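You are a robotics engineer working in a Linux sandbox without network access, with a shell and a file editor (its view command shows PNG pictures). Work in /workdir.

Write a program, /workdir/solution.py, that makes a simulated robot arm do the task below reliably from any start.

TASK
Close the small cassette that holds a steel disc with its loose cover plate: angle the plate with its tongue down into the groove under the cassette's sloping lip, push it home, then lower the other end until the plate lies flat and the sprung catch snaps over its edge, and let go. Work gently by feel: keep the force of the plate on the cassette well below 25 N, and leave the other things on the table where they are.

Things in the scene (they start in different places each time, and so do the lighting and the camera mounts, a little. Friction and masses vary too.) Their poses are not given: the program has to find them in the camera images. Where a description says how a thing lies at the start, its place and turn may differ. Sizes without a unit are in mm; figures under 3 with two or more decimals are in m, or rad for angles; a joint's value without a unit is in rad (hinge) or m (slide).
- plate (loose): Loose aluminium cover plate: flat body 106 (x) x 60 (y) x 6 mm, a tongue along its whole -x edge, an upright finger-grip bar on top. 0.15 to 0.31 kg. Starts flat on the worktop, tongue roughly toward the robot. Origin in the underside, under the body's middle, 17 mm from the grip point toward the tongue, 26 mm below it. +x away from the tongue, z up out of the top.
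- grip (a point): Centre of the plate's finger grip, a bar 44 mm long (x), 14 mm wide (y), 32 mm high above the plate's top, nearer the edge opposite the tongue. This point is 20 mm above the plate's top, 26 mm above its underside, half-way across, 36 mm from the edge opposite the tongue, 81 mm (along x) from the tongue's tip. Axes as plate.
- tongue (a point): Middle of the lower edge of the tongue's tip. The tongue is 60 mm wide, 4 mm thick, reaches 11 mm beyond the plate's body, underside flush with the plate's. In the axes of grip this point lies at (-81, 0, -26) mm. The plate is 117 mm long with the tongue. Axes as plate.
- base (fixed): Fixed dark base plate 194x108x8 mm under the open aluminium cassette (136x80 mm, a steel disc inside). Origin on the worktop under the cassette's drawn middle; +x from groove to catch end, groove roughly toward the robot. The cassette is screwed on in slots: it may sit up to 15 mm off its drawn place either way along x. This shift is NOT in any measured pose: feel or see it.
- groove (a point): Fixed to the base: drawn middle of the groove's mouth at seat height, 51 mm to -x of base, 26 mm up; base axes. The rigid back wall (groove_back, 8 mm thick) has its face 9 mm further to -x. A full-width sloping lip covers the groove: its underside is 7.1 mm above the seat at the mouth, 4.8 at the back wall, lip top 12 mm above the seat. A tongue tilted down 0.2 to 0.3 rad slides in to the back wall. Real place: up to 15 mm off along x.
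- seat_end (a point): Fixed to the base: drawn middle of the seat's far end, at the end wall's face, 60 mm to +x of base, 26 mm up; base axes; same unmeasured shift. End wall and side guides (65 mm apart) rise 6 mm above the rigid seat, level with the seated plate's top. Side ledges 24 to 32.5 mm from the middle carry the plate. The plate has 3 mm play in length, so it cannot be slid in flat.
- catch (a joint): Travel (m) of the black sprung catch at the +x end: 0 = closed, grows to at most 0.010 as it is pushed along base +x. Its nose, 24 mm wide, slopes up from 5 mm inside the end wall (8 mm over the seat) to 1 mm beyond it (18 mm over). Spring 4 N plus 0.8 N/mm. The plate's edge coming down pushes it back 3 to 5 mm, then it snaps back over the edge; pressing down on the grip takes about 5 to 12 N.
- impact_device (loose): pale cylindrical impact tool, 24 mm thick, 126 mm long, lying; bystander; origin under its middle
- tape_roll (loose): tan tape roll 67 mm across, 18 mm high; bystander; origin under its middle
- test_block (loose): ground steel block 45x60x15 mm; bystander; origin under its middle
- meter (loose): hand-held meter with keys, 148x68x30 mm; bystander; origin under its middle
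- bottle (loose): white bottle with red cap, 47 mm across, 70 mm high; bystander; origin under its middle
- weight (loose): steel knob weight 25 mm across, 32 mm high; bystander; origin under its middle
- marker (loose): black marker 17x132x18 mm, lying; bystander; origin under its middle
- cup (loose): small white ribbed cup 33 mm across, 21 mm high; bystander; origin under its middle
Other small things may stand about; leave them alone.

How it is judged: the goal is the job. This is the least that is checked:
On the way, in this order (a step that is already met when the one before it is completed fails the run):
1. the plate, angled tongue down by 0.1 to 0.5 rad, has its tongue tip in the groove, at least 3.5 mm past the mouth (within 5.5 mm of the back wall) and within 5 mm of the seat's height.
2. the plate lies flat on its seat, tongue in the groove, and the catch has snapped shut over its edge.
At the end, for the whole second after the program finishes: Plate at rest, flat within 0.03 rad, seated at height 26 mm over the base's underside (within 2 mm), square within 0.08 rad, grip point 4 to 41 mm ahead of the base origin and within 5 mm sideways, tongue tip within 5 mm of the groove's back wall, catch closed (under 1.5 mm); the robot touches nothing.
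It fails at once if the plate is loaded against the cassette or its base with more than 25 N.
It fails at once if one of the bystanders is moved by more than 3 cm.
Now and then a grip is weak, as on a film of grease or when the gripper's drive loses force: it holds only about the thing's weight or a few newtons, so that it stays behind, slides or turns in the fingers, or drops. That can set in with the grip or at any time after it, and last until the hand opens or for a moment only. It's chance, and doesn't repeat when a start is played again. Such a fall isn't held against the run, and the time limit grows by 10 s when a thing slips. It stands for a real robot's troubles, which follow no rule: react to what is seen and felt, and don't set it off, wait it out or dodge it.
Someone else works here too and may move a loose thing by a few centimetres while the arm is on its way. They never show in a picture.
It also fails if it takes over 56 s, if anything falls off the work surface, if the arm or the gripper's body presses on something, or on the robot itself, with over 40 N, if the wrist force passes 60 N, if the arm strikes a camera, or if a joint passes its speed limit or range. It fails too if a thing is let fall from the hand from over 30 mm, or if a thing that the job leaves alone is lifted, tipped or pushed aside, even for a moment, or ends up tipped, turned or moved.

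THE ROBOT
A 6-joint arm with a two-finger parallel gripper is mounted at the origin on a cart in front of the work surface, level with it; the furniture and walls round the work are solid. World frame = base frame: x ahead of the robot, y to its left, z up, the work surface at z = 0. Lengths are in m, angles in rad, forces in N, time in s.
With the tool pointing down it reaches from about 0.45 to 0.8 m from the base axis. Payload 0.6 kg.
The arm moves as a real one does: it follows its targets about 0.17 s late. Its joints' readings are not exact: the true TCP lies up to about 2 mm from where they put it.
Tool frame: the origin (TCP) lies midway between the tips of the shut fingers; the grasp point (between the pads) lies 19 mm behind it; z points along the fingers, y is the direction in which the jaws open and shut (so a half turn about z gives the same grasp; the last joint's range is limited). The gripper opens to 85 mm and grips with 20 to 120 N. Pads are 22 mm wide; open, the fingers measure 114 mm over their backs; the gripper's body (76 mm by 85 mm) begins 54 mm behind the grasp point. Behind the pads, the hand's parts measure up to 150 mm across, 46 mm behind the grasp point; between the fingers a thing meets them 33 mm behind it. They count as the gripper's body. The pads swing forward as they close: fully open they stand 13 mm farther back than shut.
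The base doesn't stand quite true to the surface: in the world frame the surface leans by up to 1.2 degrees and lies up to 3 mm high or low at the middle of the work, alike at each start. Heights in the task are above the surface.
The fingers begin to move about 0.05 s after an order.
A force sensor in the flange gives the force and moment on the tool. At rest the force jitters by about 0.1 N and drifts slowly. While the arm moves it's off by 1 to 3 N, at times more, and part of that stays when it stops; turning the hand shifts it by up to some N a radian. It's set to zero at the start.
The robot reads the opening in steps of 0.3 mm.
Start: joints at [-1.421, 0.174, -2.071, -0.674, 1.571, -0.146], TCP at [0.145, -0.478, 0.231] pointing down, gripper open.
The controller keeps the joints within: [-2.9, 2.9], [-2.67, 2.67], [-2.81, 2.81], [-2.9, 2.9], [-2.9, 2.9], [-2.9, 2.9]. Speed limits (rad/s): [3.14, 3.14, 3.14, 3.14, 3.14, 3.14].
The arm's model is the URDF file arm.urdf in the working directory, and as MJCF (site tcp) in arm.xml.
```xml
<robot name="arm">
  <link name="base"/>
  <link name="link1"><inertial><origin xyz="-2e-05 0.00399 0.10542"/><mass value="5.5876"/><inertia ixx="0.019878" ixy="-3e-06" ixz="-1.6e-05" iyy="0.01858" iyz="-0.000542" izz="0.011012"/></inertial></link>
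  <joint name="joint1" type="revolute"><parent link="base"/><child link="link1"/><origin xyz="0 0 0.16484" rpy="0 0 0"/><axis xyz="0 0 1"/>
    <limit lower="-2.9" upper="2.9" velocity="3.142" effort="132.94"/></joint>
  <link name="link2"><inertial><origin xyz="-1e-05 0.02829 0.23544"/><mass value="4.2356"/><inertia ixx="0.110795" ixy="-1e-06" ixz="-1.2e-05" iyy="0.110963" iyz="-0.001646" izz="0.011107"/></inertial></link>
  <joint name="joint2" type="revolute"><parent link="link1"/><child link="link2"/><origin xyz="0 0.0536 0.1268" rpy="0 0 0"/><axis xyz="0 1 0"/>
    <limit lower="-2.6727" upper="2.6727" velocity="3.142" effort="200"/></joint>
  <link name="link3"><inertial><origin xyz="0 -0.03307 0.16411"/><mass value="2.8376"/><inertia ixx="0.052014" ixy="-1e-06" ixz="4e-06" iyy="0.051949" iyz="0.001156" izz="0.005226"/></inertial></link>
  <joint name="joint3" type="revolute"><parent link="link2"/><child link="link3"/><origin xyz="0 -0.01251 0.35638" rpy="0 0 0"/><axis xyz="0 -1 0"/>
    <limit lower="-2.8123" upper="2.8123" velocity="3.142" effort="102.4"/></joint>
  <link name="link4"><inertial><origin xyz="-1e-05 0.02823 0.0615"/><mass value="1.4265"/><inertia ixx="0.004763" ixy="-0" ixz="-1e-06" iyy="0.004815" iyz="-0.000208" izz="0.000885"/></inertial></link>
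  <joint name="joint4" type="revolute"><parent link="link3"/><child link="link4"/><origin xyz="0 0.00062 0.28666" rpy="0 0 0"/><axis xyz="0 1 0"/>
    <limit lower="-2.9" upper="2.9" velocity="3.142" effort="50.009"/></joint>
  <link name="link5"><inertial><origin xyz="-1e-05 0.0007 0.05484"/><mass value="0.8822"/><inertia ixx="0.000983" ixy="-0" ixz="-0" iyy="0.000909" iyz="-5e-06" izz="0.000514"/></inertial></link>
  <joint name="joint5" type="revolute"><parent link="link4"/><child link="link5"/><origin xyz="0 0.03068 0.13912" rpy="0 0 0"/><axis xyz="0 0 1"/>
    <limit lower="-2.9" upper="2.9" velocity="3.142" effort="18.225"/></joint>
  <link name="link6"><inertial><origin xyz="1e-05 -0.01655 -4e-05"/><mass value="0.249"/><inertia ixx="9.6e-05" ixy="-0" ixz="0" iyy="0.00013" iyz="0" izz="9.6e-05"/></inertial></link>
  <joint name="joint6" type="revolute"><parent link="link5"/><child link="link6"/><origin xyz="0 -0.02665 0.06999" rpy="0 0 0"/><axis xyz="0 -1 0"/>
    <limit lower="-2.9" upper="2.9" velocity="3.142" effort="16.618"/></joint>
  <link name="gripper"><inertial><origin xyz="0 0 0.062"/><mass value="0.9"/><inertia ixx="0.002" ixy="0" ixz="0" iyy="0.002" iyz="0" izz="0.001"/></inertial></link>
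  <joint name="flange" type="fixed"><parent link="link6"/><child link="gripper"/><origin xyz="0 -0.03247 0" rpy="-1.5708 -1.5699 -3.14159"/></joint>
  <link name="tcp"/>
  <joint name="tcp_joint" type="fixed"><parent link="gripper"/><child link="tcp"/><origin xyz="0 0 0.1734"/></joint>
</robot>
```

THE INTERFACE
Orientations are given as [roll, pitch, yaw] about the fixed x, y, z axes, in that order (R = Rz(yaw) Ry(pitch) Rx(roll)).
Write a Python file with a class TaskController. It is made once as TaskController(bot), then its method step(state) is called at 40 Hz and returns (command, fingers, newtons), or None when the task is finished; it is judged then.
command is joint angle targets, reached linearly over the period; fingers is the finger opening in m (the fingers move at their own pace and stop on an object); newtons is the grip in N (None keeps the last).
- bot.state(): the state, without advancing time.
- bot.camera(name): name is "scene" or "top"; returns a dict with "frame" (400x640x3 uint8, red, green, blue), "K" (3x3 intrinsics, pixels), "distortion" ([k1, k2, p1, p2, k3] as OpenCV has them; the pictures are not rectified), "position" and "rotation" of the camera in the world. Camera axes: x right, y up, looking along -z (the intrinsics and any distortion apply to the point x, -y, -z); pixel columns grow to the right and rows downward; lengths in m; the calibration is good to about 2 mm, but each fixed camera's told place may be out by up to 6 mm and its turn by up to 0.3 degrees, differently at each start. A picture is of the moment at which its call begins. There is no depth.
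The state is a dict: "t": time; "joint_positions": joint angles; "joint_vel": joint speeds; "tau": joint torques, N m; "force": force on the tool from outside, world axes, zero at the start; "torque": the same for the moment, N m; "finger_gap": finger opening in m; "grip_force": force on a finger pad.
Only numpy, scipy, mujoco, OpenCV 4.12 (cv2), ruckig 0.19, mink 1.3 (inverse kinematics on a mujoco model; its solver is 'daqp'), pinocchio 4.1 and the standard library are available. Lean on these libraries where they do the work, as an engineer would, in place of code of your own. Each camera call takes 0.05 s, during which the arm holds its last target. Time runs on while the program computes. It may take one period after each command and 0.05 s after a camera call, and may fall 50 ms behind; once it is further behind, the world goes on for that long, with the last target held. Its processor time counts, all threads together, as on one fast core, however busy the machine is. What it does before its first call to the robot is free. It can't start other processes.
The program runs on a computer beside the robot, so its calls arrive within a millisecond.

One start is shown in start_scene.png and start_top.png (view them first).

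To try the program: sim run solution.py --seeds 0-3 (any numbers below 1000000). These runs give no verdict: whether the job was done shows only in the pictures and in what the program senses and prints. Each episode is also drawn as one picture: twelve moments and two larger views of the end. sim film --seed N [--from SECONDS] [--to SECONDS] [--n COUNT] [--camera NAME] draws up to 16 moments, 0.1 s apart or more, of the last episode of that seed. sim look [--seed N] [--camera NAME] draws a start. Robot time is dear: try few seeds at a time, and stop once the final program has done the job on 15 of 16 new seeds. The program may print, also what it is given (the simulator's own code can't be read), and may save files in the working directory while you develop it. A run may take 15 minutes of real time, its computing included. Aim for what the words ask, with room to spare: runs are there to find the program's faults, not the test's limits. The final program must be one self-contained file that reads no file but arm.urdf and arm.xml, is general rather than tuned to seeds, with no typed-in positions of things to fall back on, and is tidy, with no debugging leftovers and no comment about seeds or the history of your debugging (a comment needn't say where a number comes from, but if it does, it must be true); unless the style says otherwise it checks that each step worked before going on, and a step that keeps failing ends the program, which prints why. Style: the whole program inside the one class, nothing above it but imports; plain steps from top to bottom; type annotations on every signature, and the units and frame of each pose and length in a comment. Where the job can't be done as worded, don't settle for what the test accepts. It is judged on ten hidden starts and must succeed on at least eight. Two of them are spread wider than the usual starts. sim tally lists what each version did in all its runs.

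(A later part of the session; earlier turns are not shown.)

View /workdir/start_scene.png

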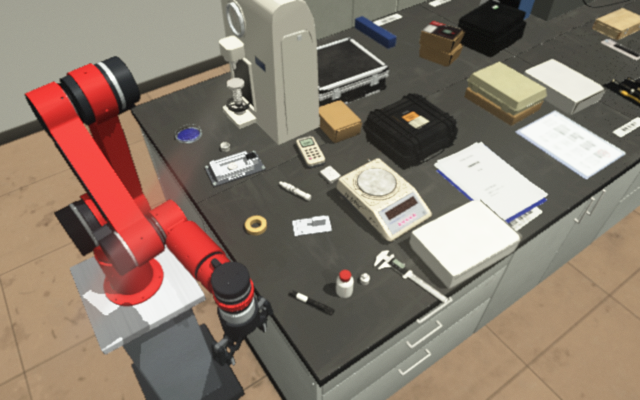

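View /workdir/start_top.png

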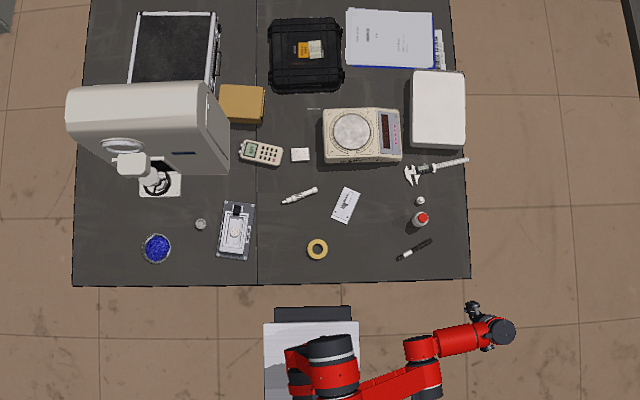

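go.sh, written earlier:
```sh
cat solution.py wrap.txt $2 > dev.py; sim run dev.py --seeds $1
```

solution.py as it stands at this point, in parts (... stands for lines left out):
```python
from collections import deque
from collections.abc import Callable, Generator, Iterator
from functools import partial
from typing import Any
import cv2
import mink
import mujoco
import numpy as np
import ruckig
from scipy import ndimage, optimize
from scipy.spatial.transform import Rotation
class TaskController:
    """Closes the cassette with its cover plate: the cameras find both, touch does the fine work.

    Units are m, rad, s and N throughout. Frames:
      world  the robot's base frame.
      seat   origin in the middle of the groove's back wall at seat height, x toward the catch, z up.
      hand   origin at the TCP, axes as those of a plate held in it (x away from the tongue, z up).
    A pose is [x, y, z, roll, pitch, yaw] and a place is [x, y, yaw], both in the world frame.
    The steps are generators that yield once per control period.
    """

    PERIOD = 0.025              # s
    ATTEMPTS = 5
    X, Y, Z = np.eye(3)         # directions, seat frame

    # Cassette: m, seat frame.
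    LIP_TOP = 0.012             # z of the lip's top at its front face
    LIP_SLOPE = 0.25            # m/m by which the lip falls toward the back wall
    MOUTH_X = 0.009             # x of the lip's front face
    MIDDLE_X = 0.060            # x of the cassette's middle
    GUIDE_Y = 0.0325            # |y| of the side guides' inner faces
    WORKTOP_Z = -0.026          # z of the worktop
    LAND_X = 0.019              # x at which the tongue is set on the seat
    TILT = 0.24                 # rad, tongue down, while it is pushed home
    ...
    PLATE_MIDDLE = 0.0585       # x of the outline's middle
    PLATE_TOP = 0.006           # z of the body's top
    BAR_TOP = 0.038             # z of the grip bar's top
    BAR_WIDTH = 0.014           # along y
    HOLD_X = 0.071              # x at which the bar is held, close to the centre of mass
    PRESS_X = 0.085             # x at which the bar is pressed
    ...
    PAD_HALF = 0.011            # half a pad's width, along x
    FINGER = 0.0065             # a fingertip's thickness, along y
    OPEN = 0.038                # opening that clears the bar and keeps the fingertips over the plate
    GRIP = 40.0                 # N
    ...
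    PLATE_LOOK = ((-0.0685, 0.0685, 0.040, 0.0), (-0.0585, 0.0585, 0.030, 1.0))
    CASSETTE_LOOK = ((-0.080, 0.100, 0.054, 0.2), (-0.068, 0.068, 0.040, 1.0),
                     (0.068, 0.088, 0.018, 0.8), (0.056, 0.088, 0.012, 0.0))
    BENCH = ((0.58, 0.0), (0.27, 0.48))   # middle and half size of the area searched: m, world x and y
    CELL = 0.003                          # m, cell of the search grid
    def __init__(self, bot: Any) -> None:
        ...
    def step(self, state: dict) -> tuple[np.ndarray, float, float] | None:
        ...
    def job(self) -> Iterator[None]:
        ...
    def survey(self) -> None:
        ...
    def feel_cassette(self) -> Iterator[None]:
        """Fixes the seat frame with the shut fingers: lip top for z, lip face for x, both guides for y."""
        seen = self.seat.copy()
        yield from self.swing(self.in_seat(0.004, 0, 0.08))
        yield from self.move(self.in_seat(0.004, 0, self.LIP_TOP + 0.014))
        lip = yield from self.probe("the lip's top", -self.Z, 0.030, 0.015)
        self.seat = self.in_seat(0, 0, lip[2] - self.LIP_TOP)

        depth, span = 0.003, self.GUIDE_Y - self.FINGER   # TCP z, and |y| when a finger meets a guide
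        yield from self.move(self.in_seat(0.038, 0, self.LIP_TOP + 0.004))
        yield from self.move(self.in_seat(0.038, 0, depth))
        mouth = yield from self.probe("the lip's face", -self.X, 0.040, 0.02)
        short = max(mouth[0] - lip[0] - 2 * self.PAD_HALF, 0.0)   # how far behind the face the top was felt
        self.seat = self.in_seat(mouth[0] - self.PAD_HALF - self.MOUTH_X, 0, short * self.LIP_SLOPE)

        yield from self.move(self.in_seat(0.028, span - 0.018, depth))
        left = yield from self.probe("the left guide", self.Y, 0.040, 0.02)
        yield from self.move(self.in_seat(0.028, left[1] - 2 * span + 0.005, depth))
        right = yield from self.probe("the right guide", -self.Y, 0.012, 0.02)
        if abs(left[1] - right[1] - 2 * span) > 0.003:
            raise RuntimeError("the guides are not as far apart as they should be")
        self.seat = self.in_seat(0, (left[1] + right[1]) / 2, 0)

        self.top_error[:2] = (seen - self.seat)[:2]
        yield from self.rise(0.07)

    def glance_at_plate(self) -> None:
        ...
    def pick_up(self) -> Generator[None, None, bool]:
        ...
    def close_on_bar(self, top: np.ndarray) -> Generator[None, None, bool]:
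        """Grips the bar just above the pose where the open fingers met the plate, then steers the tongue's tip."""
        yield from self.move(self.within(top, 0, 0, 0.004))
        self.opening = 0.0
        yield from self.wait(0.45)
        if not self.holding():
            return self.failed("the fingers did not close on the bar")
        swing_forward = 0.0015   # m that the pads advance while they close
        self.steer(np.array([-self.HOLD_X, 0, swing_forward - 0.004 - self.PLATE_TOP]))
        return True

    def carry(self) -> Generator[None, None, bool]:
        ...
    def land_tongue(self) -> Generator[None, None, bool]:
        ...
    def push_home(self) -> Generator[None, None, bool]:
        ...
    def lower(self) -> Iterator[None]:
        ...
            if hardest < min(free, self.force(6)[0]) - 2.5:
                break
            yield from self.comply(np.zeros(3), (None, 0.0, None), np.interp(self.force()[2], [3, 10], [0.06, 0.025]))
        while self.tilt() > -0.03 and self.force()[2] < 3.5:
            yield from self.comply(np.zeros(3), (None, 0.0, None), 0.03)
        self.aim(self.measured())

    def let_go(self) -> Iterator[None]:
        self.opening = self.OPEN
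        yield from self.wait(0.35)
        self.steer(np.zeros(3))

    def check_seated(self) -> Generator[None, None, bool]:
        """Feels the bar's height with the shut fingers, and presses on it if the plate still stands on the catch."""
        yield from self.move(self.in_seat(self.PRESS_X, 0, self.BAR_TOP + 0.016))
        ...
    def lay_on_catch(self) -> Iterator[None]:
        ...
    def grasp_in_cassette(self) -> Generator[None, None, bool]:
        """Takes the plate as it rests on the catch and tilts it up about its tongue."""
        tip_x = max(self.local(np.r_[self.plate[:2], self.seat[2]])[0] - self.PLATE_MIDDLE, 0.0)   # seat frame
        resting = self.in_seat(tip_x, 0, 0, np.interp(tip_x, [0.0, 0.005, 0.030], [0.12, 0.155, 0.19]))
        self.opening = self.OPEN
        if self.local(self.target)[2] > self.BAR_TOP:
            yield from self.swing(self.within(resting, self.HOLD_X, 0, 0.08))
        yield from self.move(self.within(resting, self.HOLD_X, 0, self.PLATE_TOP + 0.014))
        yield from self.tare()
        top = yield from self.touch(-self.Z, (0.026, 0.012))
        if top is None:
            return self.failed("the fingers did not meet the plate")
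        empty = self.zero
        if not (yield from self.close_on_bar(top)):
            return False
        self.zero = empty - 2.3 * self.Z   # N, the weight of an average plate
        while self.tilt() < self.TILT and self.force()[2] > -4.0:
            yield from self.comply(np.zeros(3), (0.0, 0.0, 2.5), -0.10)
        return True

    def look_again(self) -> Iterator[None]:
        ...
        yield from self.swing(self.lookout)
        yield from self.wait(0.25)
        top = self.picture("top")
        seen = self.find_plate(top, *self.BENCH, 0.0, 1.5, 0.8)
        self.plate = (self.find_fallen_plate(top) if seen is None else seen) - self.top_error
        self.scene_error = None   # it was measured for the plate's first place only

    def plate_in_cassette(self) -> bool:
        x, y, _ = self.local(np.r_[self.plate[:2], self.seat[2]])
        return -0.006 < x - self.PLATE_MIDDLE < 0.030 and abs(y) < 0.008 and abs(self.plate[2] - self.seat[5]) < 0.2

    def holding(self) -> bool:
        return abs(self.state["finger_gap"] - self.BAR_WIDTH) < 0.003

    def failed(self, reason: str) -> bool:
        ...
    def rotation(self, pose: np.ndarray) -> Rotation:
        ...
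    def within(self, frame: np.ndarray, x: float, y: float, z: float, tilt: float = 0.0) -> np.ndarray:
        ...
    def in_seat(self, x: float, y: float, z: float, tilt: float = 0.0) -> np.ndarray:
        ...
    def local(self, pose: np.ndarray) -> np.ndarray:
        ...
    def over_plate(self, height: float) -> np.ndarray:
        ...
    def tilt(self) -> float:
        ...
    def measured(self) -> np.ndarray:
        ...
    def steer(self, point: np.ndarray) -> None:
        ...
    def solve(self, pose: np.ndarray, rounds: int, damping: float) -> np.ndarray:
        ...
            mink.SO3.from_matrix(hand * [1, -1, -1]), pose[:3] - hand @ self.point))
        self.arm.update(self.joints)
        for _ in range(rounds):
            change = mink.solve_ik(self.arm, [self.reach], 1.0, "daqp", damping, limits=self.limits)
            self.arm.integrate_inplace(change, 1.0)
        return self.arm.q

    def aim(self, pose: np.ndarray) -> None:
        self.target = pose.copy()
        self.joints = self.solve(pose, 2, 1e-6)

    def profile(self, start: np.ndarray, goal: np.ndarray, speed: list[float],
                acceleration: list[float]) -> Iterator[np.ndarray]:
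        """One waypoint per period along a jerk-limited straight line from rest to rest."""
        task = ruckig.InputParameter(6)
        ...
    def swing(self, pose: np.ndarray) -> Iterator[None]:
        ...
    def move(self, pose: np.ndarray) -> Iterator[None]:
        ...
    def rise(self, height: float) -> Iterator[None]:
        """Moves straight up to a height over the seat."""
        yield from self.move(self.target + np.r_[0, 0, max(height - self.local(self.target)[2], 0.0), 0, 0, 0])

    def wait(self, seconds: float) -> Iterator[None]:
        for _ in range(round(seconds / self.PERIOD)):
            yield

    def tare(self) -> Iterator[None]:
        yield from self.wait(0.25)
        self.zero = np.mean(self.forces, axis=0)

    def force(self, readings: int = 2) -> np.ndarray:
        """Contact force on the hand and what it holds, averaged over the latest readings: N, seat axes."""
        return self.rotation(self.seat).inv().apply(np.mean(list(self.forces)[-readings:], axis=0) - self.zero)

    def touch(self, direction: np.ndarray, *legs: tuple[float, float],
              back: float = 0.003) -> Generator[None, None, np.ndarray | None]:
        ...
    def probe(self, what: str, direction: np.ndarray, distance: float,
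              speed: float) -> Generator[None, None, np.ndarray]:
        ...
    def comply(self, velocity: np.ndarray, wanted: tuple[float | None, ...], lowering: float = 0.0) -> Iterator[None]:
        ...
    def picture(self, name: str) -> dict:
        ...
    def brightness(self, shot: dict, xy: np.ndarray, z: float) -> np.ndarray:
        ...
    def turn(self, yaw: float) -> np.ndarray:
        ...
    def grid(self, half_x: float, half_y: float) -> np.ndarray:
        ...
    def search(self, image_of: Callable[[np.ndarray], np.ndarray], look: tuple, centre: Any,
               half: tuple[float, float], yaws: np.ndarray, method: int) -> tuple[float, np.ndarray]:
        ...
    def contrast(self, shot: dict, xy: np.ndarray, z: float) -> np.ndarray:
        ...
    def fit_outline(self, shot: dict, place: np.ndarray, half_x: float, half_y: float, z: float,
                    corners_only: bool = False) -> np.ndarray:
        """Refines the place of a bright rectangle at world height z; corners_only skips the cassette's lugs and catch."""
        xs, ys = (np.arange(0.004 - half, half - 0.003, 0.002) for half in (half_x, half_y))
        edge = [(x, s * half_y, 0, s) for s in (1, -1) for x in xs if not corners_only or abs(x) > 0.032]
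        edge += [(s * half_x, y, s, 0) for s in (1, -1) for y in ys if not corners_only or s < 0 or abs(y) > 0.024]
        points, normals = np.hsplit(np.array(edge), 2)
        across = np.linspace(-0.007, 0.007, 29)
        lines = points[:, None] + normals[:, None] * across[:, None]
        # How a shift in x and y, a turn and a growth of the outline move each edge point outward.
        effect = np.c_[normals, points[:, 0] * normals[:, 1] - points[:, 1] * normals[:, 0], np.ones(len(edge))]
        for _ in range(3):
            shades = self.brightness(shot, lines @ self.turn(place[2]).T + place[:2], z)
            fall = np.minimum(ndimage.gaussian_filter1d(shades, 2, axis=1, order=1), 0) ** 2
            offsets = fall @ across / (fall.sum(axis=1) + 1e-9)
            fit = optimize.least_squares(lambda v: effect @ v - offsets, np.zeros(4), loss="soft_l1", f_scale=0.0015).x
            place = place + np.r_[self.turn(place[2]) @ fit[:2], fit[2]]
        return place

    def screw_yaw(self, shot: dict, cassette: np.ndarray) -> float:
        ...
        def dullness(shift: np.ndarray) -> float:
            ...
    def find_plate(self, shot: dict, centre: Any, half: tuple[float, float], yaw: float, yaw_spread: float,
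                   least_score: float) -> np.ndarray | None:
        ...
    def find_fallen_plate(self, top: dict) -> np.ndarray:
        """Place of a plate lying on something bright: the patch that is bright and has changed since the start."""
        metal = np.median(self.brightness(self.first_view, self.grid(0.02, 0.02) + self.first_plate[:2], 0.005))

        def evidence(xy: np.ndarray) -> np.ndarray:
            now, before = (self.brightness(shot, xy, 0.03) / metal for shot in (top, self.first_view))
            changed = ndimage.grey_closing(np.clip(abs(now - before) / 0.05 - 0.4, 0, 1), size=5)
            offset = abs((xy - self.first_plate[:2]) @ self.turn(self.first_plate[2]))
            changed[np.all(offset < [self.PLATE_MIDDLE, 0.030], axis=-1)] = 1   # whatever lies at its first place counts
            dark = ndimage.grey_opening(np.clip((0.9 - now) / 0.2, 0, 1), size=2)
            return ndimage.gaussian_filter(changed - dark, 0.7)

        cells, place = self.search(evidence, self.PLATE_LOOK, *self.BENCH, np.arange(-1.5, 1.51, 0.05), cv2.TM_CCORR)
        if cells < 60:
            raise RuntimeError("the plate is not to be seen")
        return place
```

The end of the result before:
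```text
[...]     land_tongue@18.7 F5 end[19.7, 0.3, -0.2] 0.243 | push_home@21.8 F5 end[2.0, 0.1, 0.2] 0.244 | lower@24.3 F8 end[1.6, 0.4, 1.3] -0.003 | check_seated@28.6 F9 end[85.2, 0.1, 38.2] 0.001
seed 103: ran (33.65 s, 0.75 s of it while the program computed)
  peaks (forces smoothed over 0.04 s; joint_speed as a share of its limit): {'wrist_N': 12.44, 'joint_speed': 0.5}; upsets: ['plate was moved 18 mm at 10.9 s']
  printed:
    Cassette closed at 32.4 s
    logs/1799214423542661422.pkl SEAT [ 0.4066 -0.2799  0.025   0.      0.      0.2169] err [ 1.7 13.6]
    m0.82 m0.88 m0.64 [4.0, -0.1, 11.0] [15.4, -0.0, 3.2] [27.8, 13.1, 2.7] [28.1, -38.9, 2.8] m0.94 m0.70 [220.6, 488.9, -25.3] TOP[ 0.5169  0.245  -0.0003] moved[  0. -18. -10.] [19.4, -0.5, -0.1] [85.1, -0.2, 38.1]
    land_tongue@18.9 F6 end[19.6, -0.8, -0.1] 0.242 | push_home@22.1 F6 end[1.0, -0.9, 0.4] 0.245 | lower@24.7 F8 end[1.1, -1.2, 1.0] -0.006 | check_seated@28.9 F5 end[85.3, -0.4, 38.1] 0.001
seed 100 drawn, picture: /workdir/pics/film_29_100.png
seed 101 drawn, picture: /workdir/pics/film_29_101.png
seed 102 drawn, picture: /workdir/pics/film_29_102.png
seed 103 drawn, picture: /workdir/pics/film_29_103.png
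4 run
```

```bash
cd /workdir; python3 - <<'E'
s=open('solution.py').read()
def rep(a,b):
    global s
    assert s.count(a)>=1,a
    s=s.replace(a,b)
rep("in_seat(0.004, 0,","in_seat(0.002, 0,")
rep('''        depth, span = 0.003, self.GUIDE_Y - self.FINGER   # TCP z, and |y| when a finger meets a guide
''','')
rep("in_seat(0.038, 0, depth)","in_seat(0.038, 0, 0.005)")
rep('''        short = max(mouth[0] - lip[0] - 2 * self.PAD_HALF, 0.0)   # how far behind the face the top was felt
''','''        # If the fingers came down behind the lip's face, they felt its top lower down the slope.
        short = np.clip(mouth[0] - lip[0] - 2 * self.PAD_HALF, 0.0, self.MOUTH_X)
''')
rep('''        yield from self.move(self.in_seat(0.028, span - 0.018, depth))''','''        depth, span = 0.003, self.GUIDE_Y - self.FINGER   # m, seat frame: the TCP's z, and its |y| at a guide
        yield from self.move(self.in_seat(0.028, span - 0.019, depth))''')
rep('''        empty = self.zero
''','')
rep('''        self.zero = empty - 2.3 * self.Z   # N, the weight of an average plate
''','''        self.zero[2] -= 2.3   # N, an average plate's weight, which the hand is about to take over
''')
rep('''        swing_forward = 0.0015   # m that the pads advance while they close
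        self.steer(np.array([-self.HOLD_X, 0, swing_forward - 0.004 - self.PLATE_TOP]))
''','''        self.steer(np.array([-self.HOLD_X, 0, advance - clearance - self.PLATE_TOP]))
''')
rep('''        yield from self.move(self.within(top, 0, 0, 0.004))
''','''        clearance, advance = 0.004, 0.0015   # m along hand z: over the plate, and the pads' travel while they close
        yield from self.move(self.within(top, 0, 0, clearance))
''')
rep('''"""Grips the bar just above the pose where the open fingers met the plate, then steers the tongue's tip."""''','''"""Grips the bar just above the TCP pose where the open fingers met the plate, then steers the tongue's tip."""''')
rep('''    def let_go(self) -> Iterator[None]:
''','''    def let_go(self) -> Iterator[None]:
        """Opens the fingers and goes back to steering the TCP."""
''')
rep('''    def tare(self) -> Iterator[None]:
''','''    def tare(self) -> Iterator[None]:
        """Lets the arm settle and takes the force reading as that of no contact."""
''')
rep('''    def aim(self, pose: np.ndarray) -> None:
''','''    def aim(self, pose: np.ndarray) -> None:
        """Commands a pose of the steered point close to the last one."""
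''')
rep('''    def plate_in_cassette(self) -> bool:
''','''    def plate_in_cassette(self) -> bool:
        """Whether the loose plate lies lengthwise in the cassette, its tongue in or near the groove."""
''')
rep('''"""Refines the place of a bright rectangle at world height z; corners_only skips the cassette's lugs and catch."""''','''"""Refines the place of a bright rectangle at world height z; corners_only skips the lugs and the catch."""''')
rep("# whatever lies at its first place counts","# it may not have left its place")
rep('''    The steps are generators that yield once per control period.
''','''    Lengths given to in_seat, rise and touch, or got from local, are in the seat frame.
    The steps are generators that yield once per control period; those that can go wrong return whether they worked.
''')
rep("if cells < 60:","if cells < 150:")
open('solution.py','w').write(s)
E
awk 'length>120' solution.py; sed -n 60,290p solution.py; sim run solution.py --seeds 200-203
```

```text
    CELL = 0.003                          # m, cell of the search grid

    def __init__(self, bot: Any) -> None:
        cv2.setNumThreads(1)
        model = mujoco.MjModel.from_xml_path("arm.xml")
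        self.arm = mink.Configuration(model)
        self.reach = mink.FrameTask("tcp", "site", position_cost=1.0, orientation_cost=0.3)
        self.limits = [mink.ConfigurationLimit(model)]
        self.bot = bot
        self.state = bot.state()
        self.joints = self.state["joint_positions"].copy()   # commanded, rad
        self.opening = 0.0                    # commanded, m
        self.point = np.zeros(3)              # the point being steered: m, hand frame
        self.target = self.measured()         # commanded pose of that point
        self.lookout = self.target.copy()     # TCP pose that leaves the cameras' view free
        self.forces = deque(maxlen=6)         # latest readings: N, world axes
        self.zero = np.zeros(3)               # reading without contact: N, world axes
        self.seat = np.zeros(6)               # pose of the seat frame
        self.plate = np.zeros(3)              # place of the plate's middle when it is not held
        self.top_error = np.zeros(3)          # place seen by the top camera less the true place
        self.scene_error = None               # place seen by the scene camera less that seen by the top one
        self.first_view = {}                  # top picture of the start
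        self.first_plate = np.zeros(3)        # place of the plate as seen in it
        self.steps = self.job()

    def step(self, state: dict) -> tuple[np.ndarray, float, float] | None:
        self.state = state
        self.forces.append(state["force"])
        try:
            next(self.steps)
        except StopIteration:
            return None
        except RuntimeError as reason:
            print(f"Stopped at {state['t']:.1f} s: {reason}")
            return None
        return self.joints, self.opening, self.GRIP

    # ---- The job ----

    def job(self) -> Iterator[None]:
        self.survey()
        yield from self.feel_cassette()
        self.glance_at_plate()
        for _ in range(self.ATTEMPTS):
            in_cassette = self.plate_in_cassette()
            if in_cassette:
                ready = yield from self.grasp_in_cassette()
            else:
                ready = (yield from self.pick_up()) and (yield from self.carry()) and (yield from self.land_tongue())
            if ready and (yield from self.push_home()):
                yield from self.lower()
                yield from self.let_go()
                if (yield from self.check_seated()):
                    yield from self.rise(0.09)
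                    print(f"Cassette closed at {self.state['t']:.1f} s")
                    return
            if self.holding():
                yield from self.lay_on_catch()
                if not in_cassette:
                    continue   # it lies where it was just put, so a new grip needs no new look
            yield from self.look_again()
        raise RuntimeError(f"the cassette is still open after {self.ATTEMPTS} attempts")

    def survey(self) -> None:
        """Finds the cassette and the plate, as the top camera places them."""
        top, scene = self.picture("top"), self.picture("scene")
        score, cassette = self.search(partial(self.contrast, top, z=0.032), self.CASSETTE_LOOK, *self.BENCH,
                                      np.arange(-1.3, 1.31, 0.1), cv2.TM_CCOEFF_NORMED)
        if score < 0.55:
            raise RuntimeError("the cassette is not to be seen")
        cassette = self.fit_outline(top, cassette, 0.068, 0.040, 0.032, corners_only=True)
        yaw = (cassette[2] + self.screw_yaw(top, cassette)) / 2
        self.seat = self.within(np.r_[cassette[:2], -self.WORKTOP_Z, 0, 0, yaw], -self.MIDDLE_X, 0, 0)
        plate = self.find_plate(top, *self.BENCH, 0.0, 1.5, 0.7)
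        if plate is None:
            raise RuntimeError("the plate is not to be seen")
        self.first_view, self.first_plate = top, plate
        seen = self.find_plate(scene, plate[:2], (0.03, 0.03), plate[2], 0.2, 0.45)
        self.scene_error = None if seen is None else seen - plate

    def feel_cassette(self) -> Iterator[None]:
        """Fixes the seat frame with the shut fingers: lip top for z, lip face for x, both guides for y."""
        seen = self.seat.copy()
        yield from self.swing(self.in_seat(0.002, 0, 0.08))
        yield from self.move(self.in_seat(0.002, 0, self.LIP_TOP + 0.014))
        lip = yield from self.probe("the lip's top", -self.Z, 0.030, 0.015)
        self.seat = self.in_seat(0, 0, lip[2] - self.LIP_TOP)

        yield from self.move(self.in_seat(0.038, 0, self.LIP_TOP + 0.004))
        yield from self.move(self.in_seat(0.038, 0, 0.005))
        mouth = yield from self.probe("the lip's face", -self.X, 0.040, 0.02)
        # If the fingers came down behind the lip's face, they felt its top lower down the slope.
        short = np.clip(mouth[0] - lip[0] - 2 * self.PAD_HALF, 0.0, self.MOUTH_X)
        self.seat = self.in_seat(mouth[0] - self.PAD_HALF - self.MOUTH_X, 0, short * self.LIP_SLOPE)

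        depth, span = 0.003, self.GUIDE_Y - self.FINGER   # m, seat frame: the TCP's z, and its |y| at a guide
        yield from self.move(self.in_seat(0.028, span - 0.019, depth))
        left = yield from self.probe("the left guide", self.Y, 0.040, 0.02)
        yield from self.move(self.in_seat(0.028, left[1] - 2 * span + 0.005, depth))
        right = yield from self.probe("the right guide", -self.Y, 0.012, 0.02)
        if abs(left[1] - right[1] - 2 * span) > 0.003:
            raise RuntimeError("the guides are not as far apart as they should be")
        self.seat = self.in_seat(0, (left[1] + right[1]) / 2, 0)

        self.top_error[:2] = (seen - self.seat)[:2]
        yield from self.rise(0.07)

    def glance_at_plate(self) -> None:
        """Looks from above once more, for the plate may have been moved while the cassette was felt."""
        first = self.first_plate
        seen = self.find_plate(self.picture("top"), first[:2], (0.08, 0.08), first[2], 0.7, 0.8)
        self.plate = (first if seen is None else seen) - self.top_error

    def pick_up(self) -> Generator[None, None, bool]:
        """Goes to the plate and takes it by the bar."""
        self.opening = self.OPEN
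        yield from self.swing(self.over_plate(0.10))
        yield from self.move(self.over_plate(0.065))
        if self.scene_error is not None:
            # The arm now hides the plate from above, so the scene camera checks that it is still there.
            yield from self.wait(0.1)
            expected = self.plate + self.top_error + self.scene_error
            seen = self.find_plate(self.picture("scene"), expected[:2], (0.055, 0.055), expected[2], 0.5, 0.55)
            if seen is not None and np.any(abs(seen - expected) > [0.004, 0.004, 0.06]):
                self.plate = self.plate + seen - expected
                yield from self.move(self.over_plate(0.065))
        yield from self.tare()
        top = yield from self.touch(-self.Z, (0.045, 0.035), (0.030, 0.015))
        if top is None:
            return self.failed("the fingers did not meet the plate")
        return (yield from self.close_on_bar(top))

    def close_on_bar(self, top: np.ndarray) -> Generator[None, None, bool]:
        """Grips the bar just above the TCP pose where the open fingers met the plate, then steers the tongue's tip."""
        clearance, advance = 0.004, 0.0015   # m along hand z: over the plate, and the pads' travel while they close
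        yield from self.move(self.within(top, 0, 0, clearance))
        self.opening = 0.0
        yield from self.wait(0.45)
        if not self.holding():
            return self.failed("the fingers did not close on the bar")
        self.steer(np.array([-self.HOLD_X, 0, advance - clearance - self.PLATE_TOP]))
        return True

    def carry(self) -> Generator[None, None, bool]:
        """Lifts the plate clear of the things on the table and brings it, tilted, over the seat."""
        yield from self.rise(0.06)
        yield from self.wait(0.1)
        if self.holding():
            yield from self.move(self.in_seat(self.LAND_X, 0, 0.055, self.TILT))
            yield from self.wait(0.15)
        return self.holding() or self.failed("the plate slipped out of the fingers")

    def land_tongue(self) -> Generator[None, None, bool]:
        """Sets the tongue on the seat. Meeting it at another height means the plate has shifted in the hand."""
        yield from self.tare()
        tip = yield from self.touch(-self.Z, (0.035, 0.035), (0.014, 0.02), (0.012, 0.008), back=0.0)
        if tip is None or abs(self.local(tip)[2]) > 0.003 or not self.holding():
            return self.failed("the tongue did not meet the seat where it should")
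        return True

    def push_home(self) -> Generator[None, None, bool]:
        """Slides the tongue along the seat, bearing lightly on it, until the back wall stops it."""
        while self.force()[0] < 5.0:
            x, _, z = self.local(self.measured())
            if x < -0.008 or abs(z) > 0.005 or not self.holding():
                return self.failed("the plate gave way in the fingers while being pushed")
            yield from self.comply(-0.008 * self.X, (None, 0.0, 2.5))
        self.aim(self.measured())
        if self.local(self.target)[0] > 0.007:
            return self.failed("the tongue was stopped short of the groove")
        # The tip is now known to lie at the seat frame's origin.
        self.steer(self.point + self.rotation(self.target).inv().apply(self.seat[:3] - self.target[:3]))
        return True

    def lower(self) -> Iterator[None]:
        """Turns the plate down about its tongue, through the catch and onto the seat."""
        while self.tilt() > 0.14:
            yield from self.comply(np.zeros(3), (2.0, 0.0, 2.0), 0.12)
        # The catch pushes the plate toward the groove until it snaps over the edge.
        free = hardest = self.force(6)[0]
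        while self.tilt() > -0.03 and self.force()[2] < 10.0:
            hardest = min(hardest, self.force(6)[0])
            if hardest < min(free, self.force(6)[0]) - 2.5:
                break
            yield from self.comply(np.zeros(3), (None, 0.0, None), np.interp(self.force()[2], [3, 10], [0.06, 0.025]))
        while self.tilt() > -0.03 and self.force()[2] < 3.5:
            yield from self.comply(np.zeros(3), (None, 0.0, None), 0.03)
        self.aim(self.measured())

    def let_go(self) -> Iterator[None]:
        """Opens the fingers and goes back to steering the TCP."""
        self.opening = self.OPEN
        yield from self.wait(0.35)
        self.steer(np.zeros(3))

    def check_seated(self) -> Generator[None, None, bool]:
        """Feels the bar's height with the shut fingers, and presses on it if the plate still stands on the catch."""
        yield from self.move(self.in_seat(self.PRESS_X, 0, self.BAR_TOP + 0.016))
        self.opening = 0.0
        yield from self.wait(0.15)
        yield from self.tare()
        bar = yield from self.touch(-self.Z, (0.012, 0.012), (0.011, 0.007), back=0.0)
        if bar is None:
            return self.failed("the bar is not over the seat")
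        if self.local(bar)[2] > self.BAR_TOP + 0.0015:
            for _ in range(round(5.0 / self.PERIOD)):
                if self.local(self.measured())[2] < self.BAR_TOP + 0.0015 and self.force()[2] > 6.0:
                    break
                yield from self.comply(np.zeros(3), (0.0, 0.0, 13.0))
            bar = self.measured()
            self.aim(bar)
        return abs(self.local(bar)[2] - self.BAR_TOP) < 0.0025 or self.failed("the plate does not lie flat")

    # ---- Recovery ----

    def lay_on_catch(self) -> Iterator[None]:
        """Rests the plate with its tongue on the seat and its far end on the catch, to take a new grip."""
        while self.tilt() > 0.0 and self.force()[2] < 6.0:
            yield from self.comply(np.zeros(3), (None, 0.0, 2.5), 0.12)
        self.aim(self.measured())
        middle = self.in_seat(max(self.local(self.target)[0], 0.0) + self.PLATE_MIDDLE, 0, 0)
        self.plate = middle[[0, 1, 5]]
        yield from self.let_go()

    def grasp_in_cassette(self) -> Generator[None, None, bool]:
        """Takes the plate as it rests on the catch and tilts it up about its tongue."""
        tip_x = max(self.local(np.r_[self.plate[:2], self.seat[2]])[0] - self.PLATE_MIDDLE, 0.0)   # seat frame
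        resting = self.in_seat(tip_x, 0, 0, np.interp(tip_x, [0.0, 0.005, 0.030], [0.12, 0.155, 0.19]))
        self.opening = self.OPEN
        if self.local(self.target)[2] > self.BAR_TOP:
            yield from self.swing(self.within(resting, self.HOLD_X, 0, 0.08))
seed 200: ran (33.14 s, 0.74 s of it while the program computed)
  peaks (forces smoothed over 0.04 s; joint_speed as a share of its limit): {'wrist_N': 13.51, 'joint_speed': 0.51}
  printed:
    Cassette closed at 31.8 s
seed 201: ran (31.8 s, 0.8 s of it while the program computed)
  peaks (forces smoothed over 0.04 s; joint_speed as a share of its limit): {'wrist_N': 11.31, 'joint_speed': 0.51}
  printed:
    Cassette closed at 30.5 s
seed 202: ran (37.06 s, 0.78 s of it while the program computed)
  peaks (forces smoothed over 0.04 s; joint_speed as a share of its limit): {'wrist_N': 9.69, 'joint_speed': 0.51}
  printed:
    At 22.2 s the tongue did not meet the seat where it should
    Cassette closed at 35.8 s
seed 203: ran (32.15 s, 0.78 s of it while the program computed)
  peaks (forces smoothed over 0.04 s; joint_speed as a share of its limit): {'wrist_N': 12.41, 'joint_speed': 0.51}; upsets: ['plate was moved 23 mm at 11.0 s']
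  printed:
    Cassette closed at 30.9 s
seed 200 drawn, picture: /workdir/pics/film_33_200.png
seed 201 drawn, picture: /workdir/pics/film_33_201.png
seed 202 drawn, picture: /workdir/pics/film_33_202.png
seed 203 drawn, picture: /workdir/pics/film_33_203.png
4 run
```

```bash
cd /workdir; sim film --seed 202 --from 15 --to 24 --n 12 --camera scene; sim run solution.py --seeds 204-209
```

```text
picture: /workdir/pics/part_1_202.png
seed 204: ran (34.58 s, 0.78 s of it while the program computed)
  peaks (forces smoothed over 0.04 s; joint_speed as a share of its limit): {'wrist_N': 11.94, 'joint_speed': 0.51}
  printed:
    Cassette closed at 33.3 s
seed 205: ran (37.33 s, 0.8 s of it while the program computed)
  peaks (forces smoothed over 0.04 s; joint_speed as a share of its limit): {'wrist_N': 12.55, 'joint_speed': 0.51}; upsets: ['plate was moved 21 mm at 1.9 s']
  printed:
    At 20.6 s the tongue did not meet the seat where it should
    Cassette closed at 36.0 s
seed 206: ran (32.38 s, 0.73 s of it while the program computed)
  peaks (forces smoothed over 0.04 s; joint_speed as a share of its limit): {'wrist_N': 10.98, 'joint_speed': 0.51}; upsets: ['plate was moved 22 mm at 1.8 s']
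  printed:
    Cassette closed at 31.1 s
seed 207: ran (33.02 s, 0.74 s of it while the program computed)
  peaks (forces smoothed over 0.04 s; joint_speed as a share of its limit): {'wrist_N': 11.91, 'joint_speed': 0.51}; upsets: ['plate was moved 16 mm at 1.5 s']
  printed:
    Cassette closed at 31.7 s
seed 208: ran (32.96 s, 0.73 s of it while the program computed)
  peaks (forces smoothed over 0.04 s; joint_speed as a share of its limit): {'wrist_N': 11.53, 'joint_speed': 0.51}
  printed:
    Cassette closed at 31.7 s
seed 209: ran (37.04 s, 0.77 s of it while the program computed)
  peaks (forces smoothed over 0.04 s; joint_speed as a share of its limit): {'wrist_N': 11.19, 'joint_speed': 0.49}
  printed:
    At 21.7 s the tongue did not meet the seat where it should
    Cassette closed at 35.7 s
seed 204 drawn, picture: /workdir/pics/film_39_204.png
seed 205 drawn, picture: /workdir/pics/film_39_205.png
seed 206 drawn, picture: /workdir/pics/film_39_206.png
seed 207 drawn, picture: /workdir/pics/film_39_207.png
seed 208 drawn, picture: /workdir/pics/film_39_208.png
seed 209 drawn, picture: /workdir/pics/film_39_209.png
6 run
```

```bash
cd /workdir; bash go.sh 205; bash go.sh 209
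```

View /workdir/pics/part_1_202.png

```text
seed 205: ran (32.65 s, 0.72 s of it while the program computed)
  peaks (forces smoothed over 0.04 s; joint_speed as a share of its limit): {'wrist_N': 12.55, 'joint_speed': 0.51}; upsets: ['plate was moved 21 mm at 1.8 s']
  printed:
    Cassette closed at 31.4 s
    logs/1799214670303820814.pkl SEAT [ 0.4232  0.1228  0.0216  0.      0.     -0.1857] err [ 0.7 -0.4]
    m0.81 m0.96 m0.86 [2.1, 0.0, 7.6] [19.2, 0.0, 5.6] [28.0, 26.2, 2.9] [28.1, -25.7, 3.2] m0.92 m0.77 [149.6, -205.0, -19.2] TOP[ 0.5323 -0.1063  0.0024] moved[ -2. -21.  -3.] [19.5, 0.1, -0.1] [85.1, 0.0, 38.3]
    land_tongue@17.9 F5 end[19.8, 0.2, -0.2] 0.243 | push_home@21.0 F5 end[1.3, 0.1, 0.4] 0.244 | lower@23.6 F9 end[1.7, 0.4, 1.1] -0.005 | check_seated@28.0 F8 end[85.2, 0.1, 38.3] 0.001
seed 205 drawn, picture: /workdir/pics/film_40_205.png
1 run
seed 209: ran (32.87 s, 0.77 s of it while the program computed)
  peaks (forces smoothed over 0.04 s; joint_speed as a share of its limit): {'wrist_N': 11.19, 'joint_speed': 0.49}
  printed:
    Cassette closed at 31.6 s
    logs/1799214712571187925.pkl SEAT [ 0.4446 -0.0879  0.0234  0.      0.     -0.2934] err [-2.6 -7.7]
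    m0.82 m0.91 m0.75 [2.1, -0.0, 9.4] [20.2, 0.0, 5.3] [28.0, 34.1, 3.0] [28.0, -17.8, 3.0] m0.93 m0.83 [108.2, 207.0, -22.7] TOP[0.608  0.079  0.0007] moved[ 0. -0.  0.] [19.4, -0.1, -0.5] [85.1, 0.0, 38.3]
    land_tongue@18.2 F5 end[19.7, -0.1, -0.6] 0.243 | push_home@21.3 F5 end[1.2, -0.5, -0.3] 0.243 | lower@23.8 F8 end[1.6, -0.6, 1.5] -0.001 | check_seated@28.2 F7 end[85.3, 0.0, 38.3] 0.001
seed 209 drawn, picture: /workdir/pics/film_41_209.png
1 run
```

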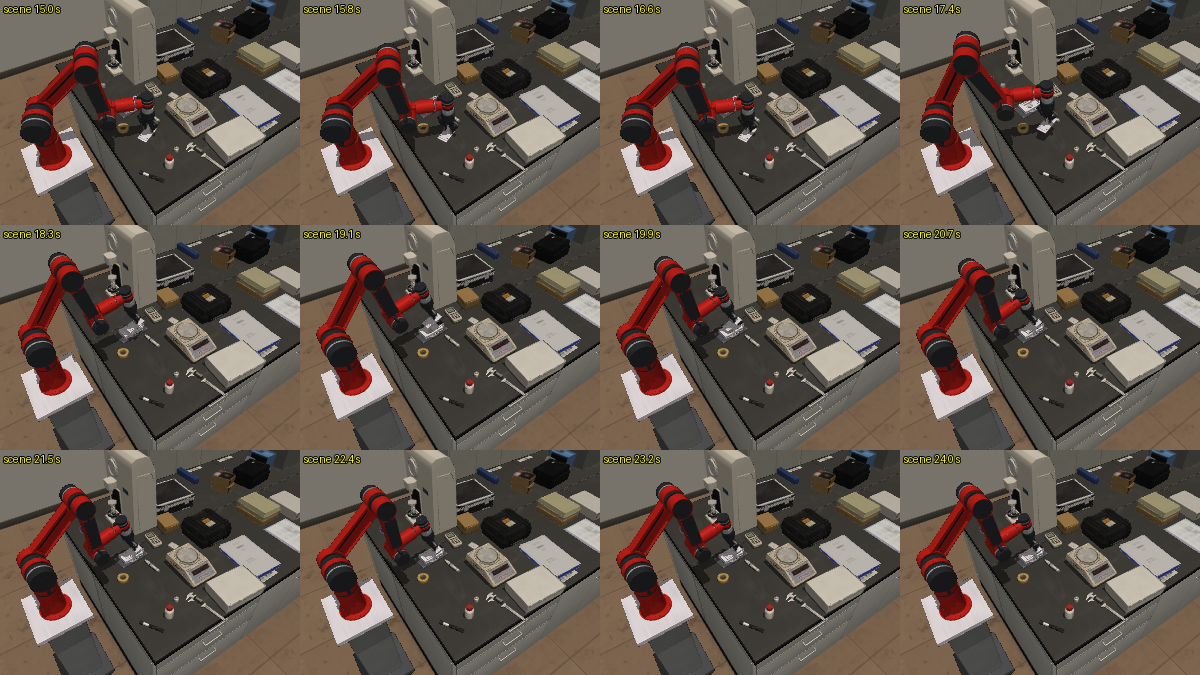

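```bash
cd /workdir; python3 - <<'E'
import pickle,glob,numpy as np,itertools
for f in sorted(glob.glob('logs/1*.pkl'))[-8:]:
    L,_=pickle.load(open(f,'rb')); o=[]
    for k,g in itertools.groupby(L,lambda l:l[0]):
        g=list(g)
        if k.endswith('touch') and len(g)>20:
            F=np.array([l[5] for l in g]); d=g[-1][2]-g[0][2]; d/=np.linalg.norm(d); x=-F@d; x=(x[1:]+x[:-1])/2
            o.append('%s %.1f'%(k[:4],x[:-8].max()))
    print(o)
E
sim run solution.py --seeds 210-215
```

```text
['feel 0.3', 'feel 0.9', 'feel 0.9', 'pick 0.8', 'gras 0.6', 'chec 1.2']
['feel 0.1', 'feel 1.2', 'feel 0.3', 'pick 0.8', 'pick 0.7', 'land 0.3', 'gras 2.2', 'chec 0.9']
['feel 0.7', 'feel 0.7', 'feel 0.6', 'pick 0.6', 'land 0.6', 'chec 1.2']
['feel 0.4', 'feel 0.7', 'feel 0.5', 'pick 0.5', 'land 0.3', 'chec 1.1']
['feel 0.7', 'feel 0.9', 'pick 1.1', 'land 0.8', 'chec 1.0']
['feel 0.7', 'feel 1.0', 'feel 0.7', 'pick 0.4', 'land 0.8', 'chec 0.9']
['feel 0.4', 'feel 0.5', 'feel 0.8', 'pick 0.6', 'land 0.9', 'chec 1.0']
['feel 0.5', 'feel 0.6', 'feel 0.8', 'pick 0.6', 'land 1.0', 'chec 1.3']
seed 210: ran (34.34 s, 0.82 s of it while the program computed)
  peaks (forces smoothed over 0.04 s; joint_speed as a share of its limit): {'wrist_N': 11.36, 'joint_speed': 0.46}; upsets: ['plate was moved 23 mm at 11.8 s']
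  printed:
    Cassette closed at 33.0 s
seed 211: ran (33.31 s, 0.78 s of it while the program computed)
  peaks (forces smoothed over 0.04 s; joint_speed as a share of its limit): {'wrist_N': 11.23, 'joint_speed': 0.51}; upsets: ['plate was moved 22 mm at 1.8 s']
  printed:
    Cassette closed at 32.0 s
seed 212: ran (33.52 s, 0.77 s of it while the program computed)
  peaks (forces smoothed over 0.04 s; joint_speed as a share of its limit): {'wrist_N': 10.63, 'joint_speed': 0.46}
  printed:
    Cassette closed at 32.2 s
seed 213: ran (33.26 s, 0.76 s of it while the program computed)
  peaks (forces smoothed over 0.04 s; joint_speed as a share of its limit): {'wrist_N': 12.11, 'joint_speed': 0.5}
  printed:
    Cassette closed at 32.0 s
seed 214: ran (32.91 s, 0.73 s of it while the program computed)
  peaks (forces smoothed over 0.04 s; joint_speed as a share of its limit): {'wrist_N': 13.72, 'joint_speed': 0.51}; upsets: ['plate was moved 24 mm at 1.7 s']
  printed:
    Cassette closed at 31.6 s
seed 215: ran (33.17 s, 0.7 s of it while the program computed)
  peaks (forces smoothed over 0.04 s; joint_speed as a share of its limit): {'wrist_N': 14.07, 'joint_speed': 0.51}; upsets: ['plate was moved 25 mm at 1.6 s']
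  printed:
    Cassette closed at 31.9 s
seed 210 drawn, picture: /workdir/pics/film_47_210.png
seed 211 drawn, picture: /workdir/pics/film_47_211.png
seed 212 drawn, picture: /workdir/pics/film_47_212.png
seed 213 drawn, picture: /workdir/pics/film_47_213.png
seed 214 drawn, picture: /workdir/pics/film_47_214.png
seed 215 drawn, picture: /workdir/pics/film_47_215.png
6 run
```

```bash
cd /workdir; sim tally solution.py; python3 - <<'E'
import cv2,numpy as np,glob
ims=[]
for s in range(200,216):
    f=sorted(glob.glob(f'pics/film_3[39]_{s}.png')+glob.glob(f'pics/film_47_{s}.png'))[0]
    ims.append(cv2.resize(cv2.imread(f)[830:1030,790:1030],None,fx=1.9,fy=1.9,interpolation=cv2.INTER_CUBIC))
cv2.imwrite('o.png',np.vstack([np.hstack(ims[i:i+4]) for i in range(0,16,4)]))
E
```

View /workdir/o.png

```text
versions 1-1: 2 runs
version 2, cap.py: 12 runs, on seeds 0-11; peak wrist force 0 N, highest fall 0 mm, largest shift of a thing to be left alone 0 mm
version 3, exp1.py: 1 runs, on seeds 0; peak wrist force 14 N, highest fall 0 mm, largest shift of a thing to be left alone 0 mm
version 4, dev.py: 1 runs, on seeds 0; peak wrist force 14 N, highest fall 0 mm, largest shift of a thing to be left alone 0 mm
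version 5, dev.py: 4 runs, on seeds 1-4; peak wrist force 17 N, highest fall 0 mm, largest shift of a thing to be left alone 0 mm
version 6, dev.py: 1 runs, on seeds 5; peak wrist force 13 N, highest fall 1 mm, largest shift of a thing to be left alone 0 mm
version 7, dev.py: 1 runs, on seeds 6; peak wrist force 13 N, highest fall 30 mm, largest shift of a thing to be left alone 0 mm
version 8, dev.py: 1 runs, on seeds 7; peak wrist force 23 N, highest fall 35 mm, largest shift of a thing to be left alone 0 mm
version 9, dev.py: 1 runs, on seeds 8; peak wrist force 11 N, highest fall 25 mm, largest shift of a thing to be left alone 0 mm
version 10, dev.py: 1 runs, on seeds 9; peak wrist force 13 N, highest fall 35 mm, largest shift of a thing to be left alone 13 mm
version 11, dev.py: 4 runs, on seeds 100-103; peak wrist force 13 N, highest fall 0 mm, largest shift of a thing to be left alone 0 mm
version 12, solution.py as it stands: 16 runs, on seeds 200-215; peak wrist force 14 N, highest fall 0 mm, largest shift of a thing to be left alone 0 mm
version 13, dev.py: 2 runs, on seeds 205,209; peak wrist force 13 N, highest fall 0 mm, largest shift of a thing to be left alone 0 mm
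```

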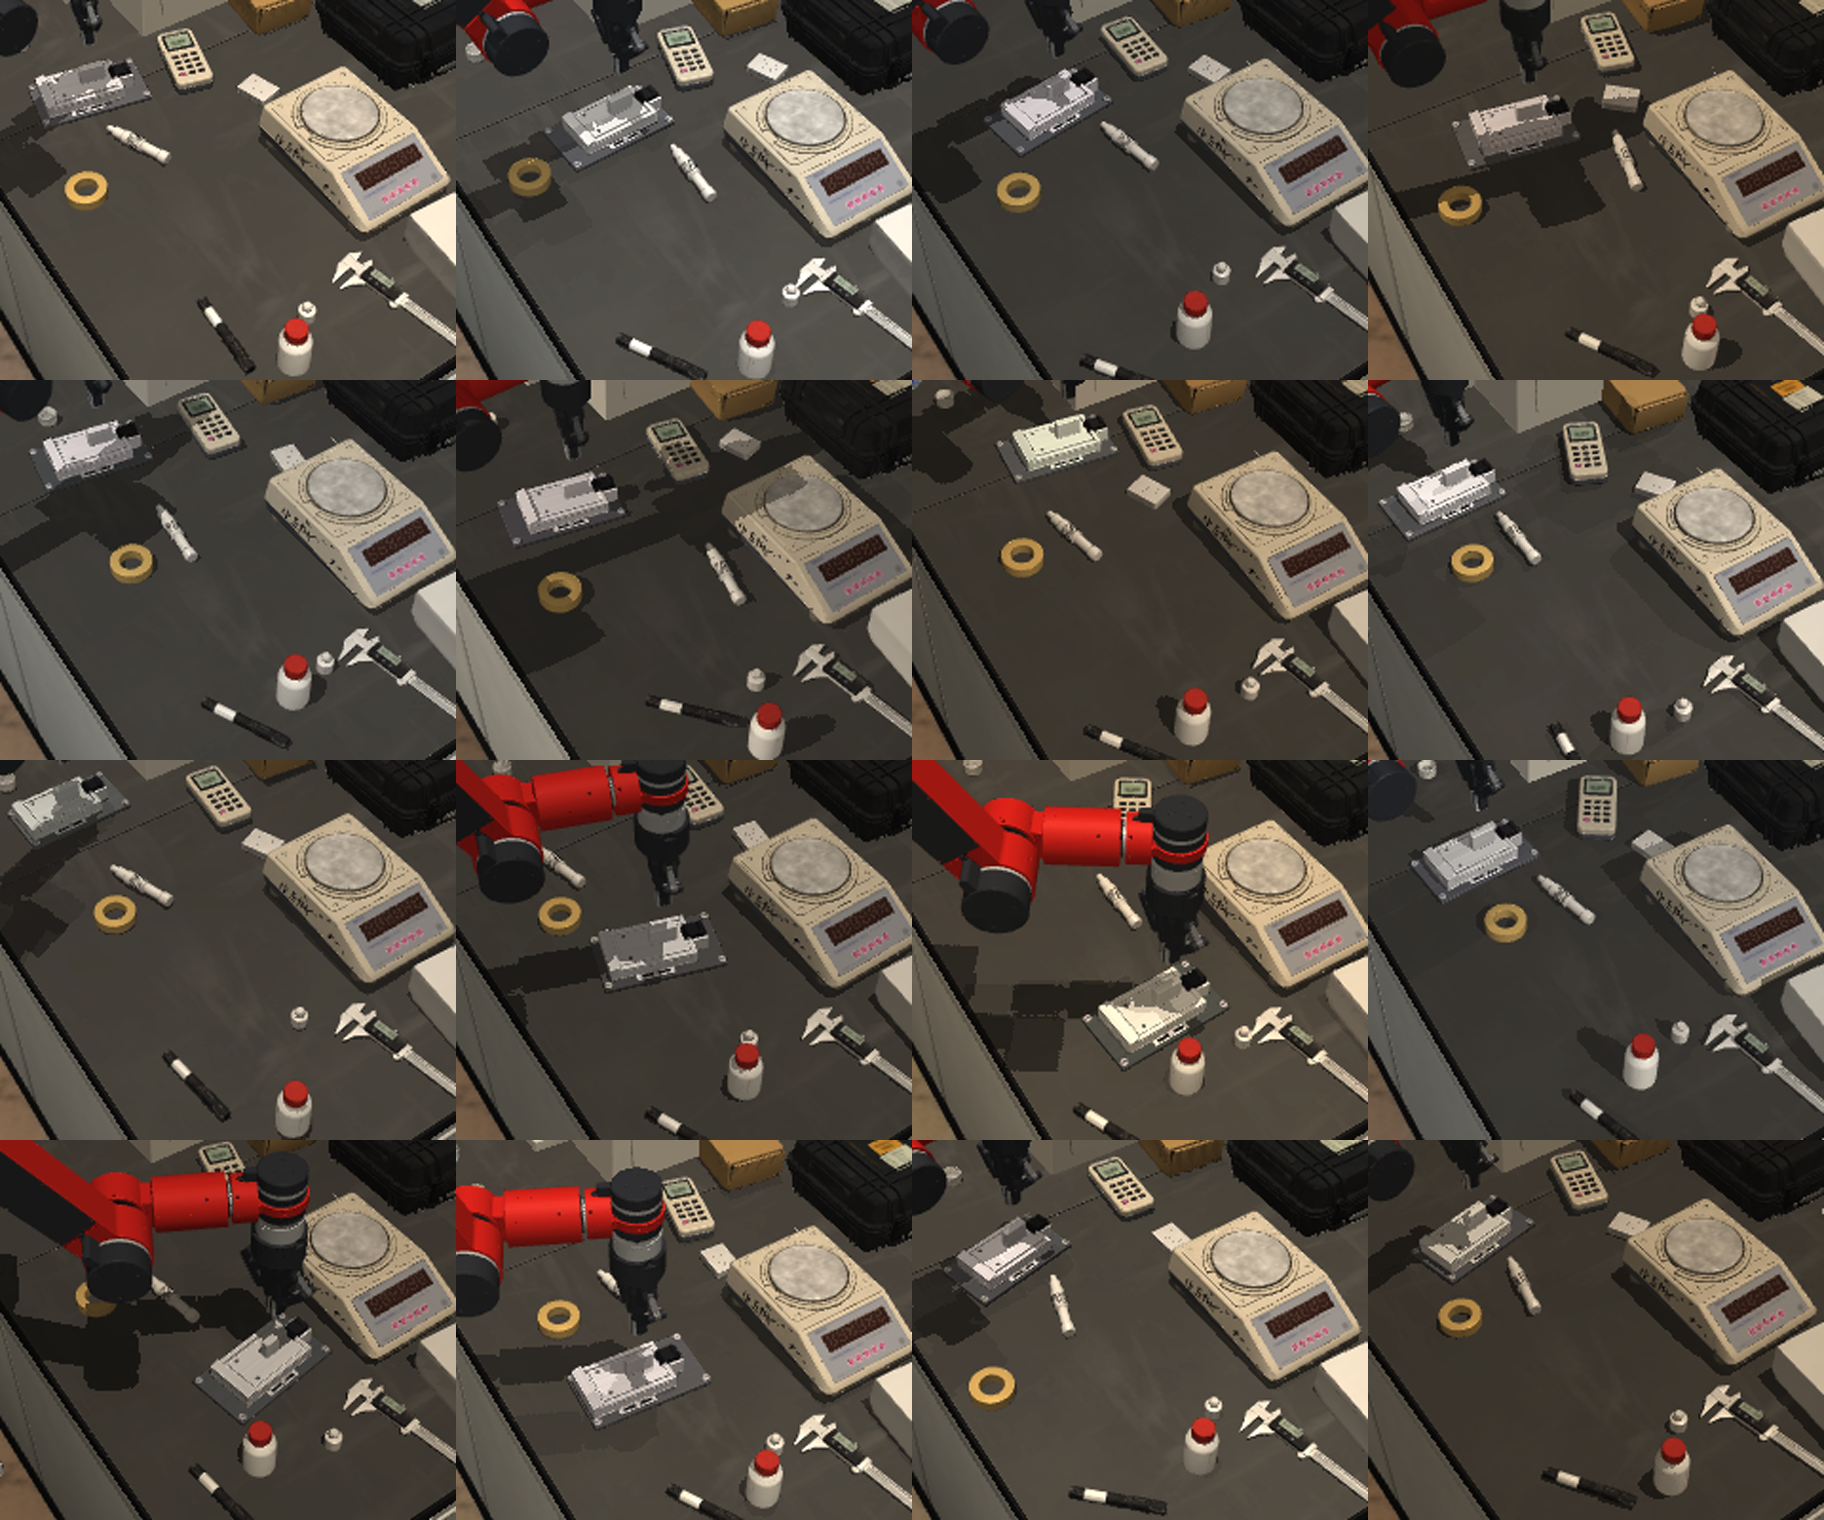

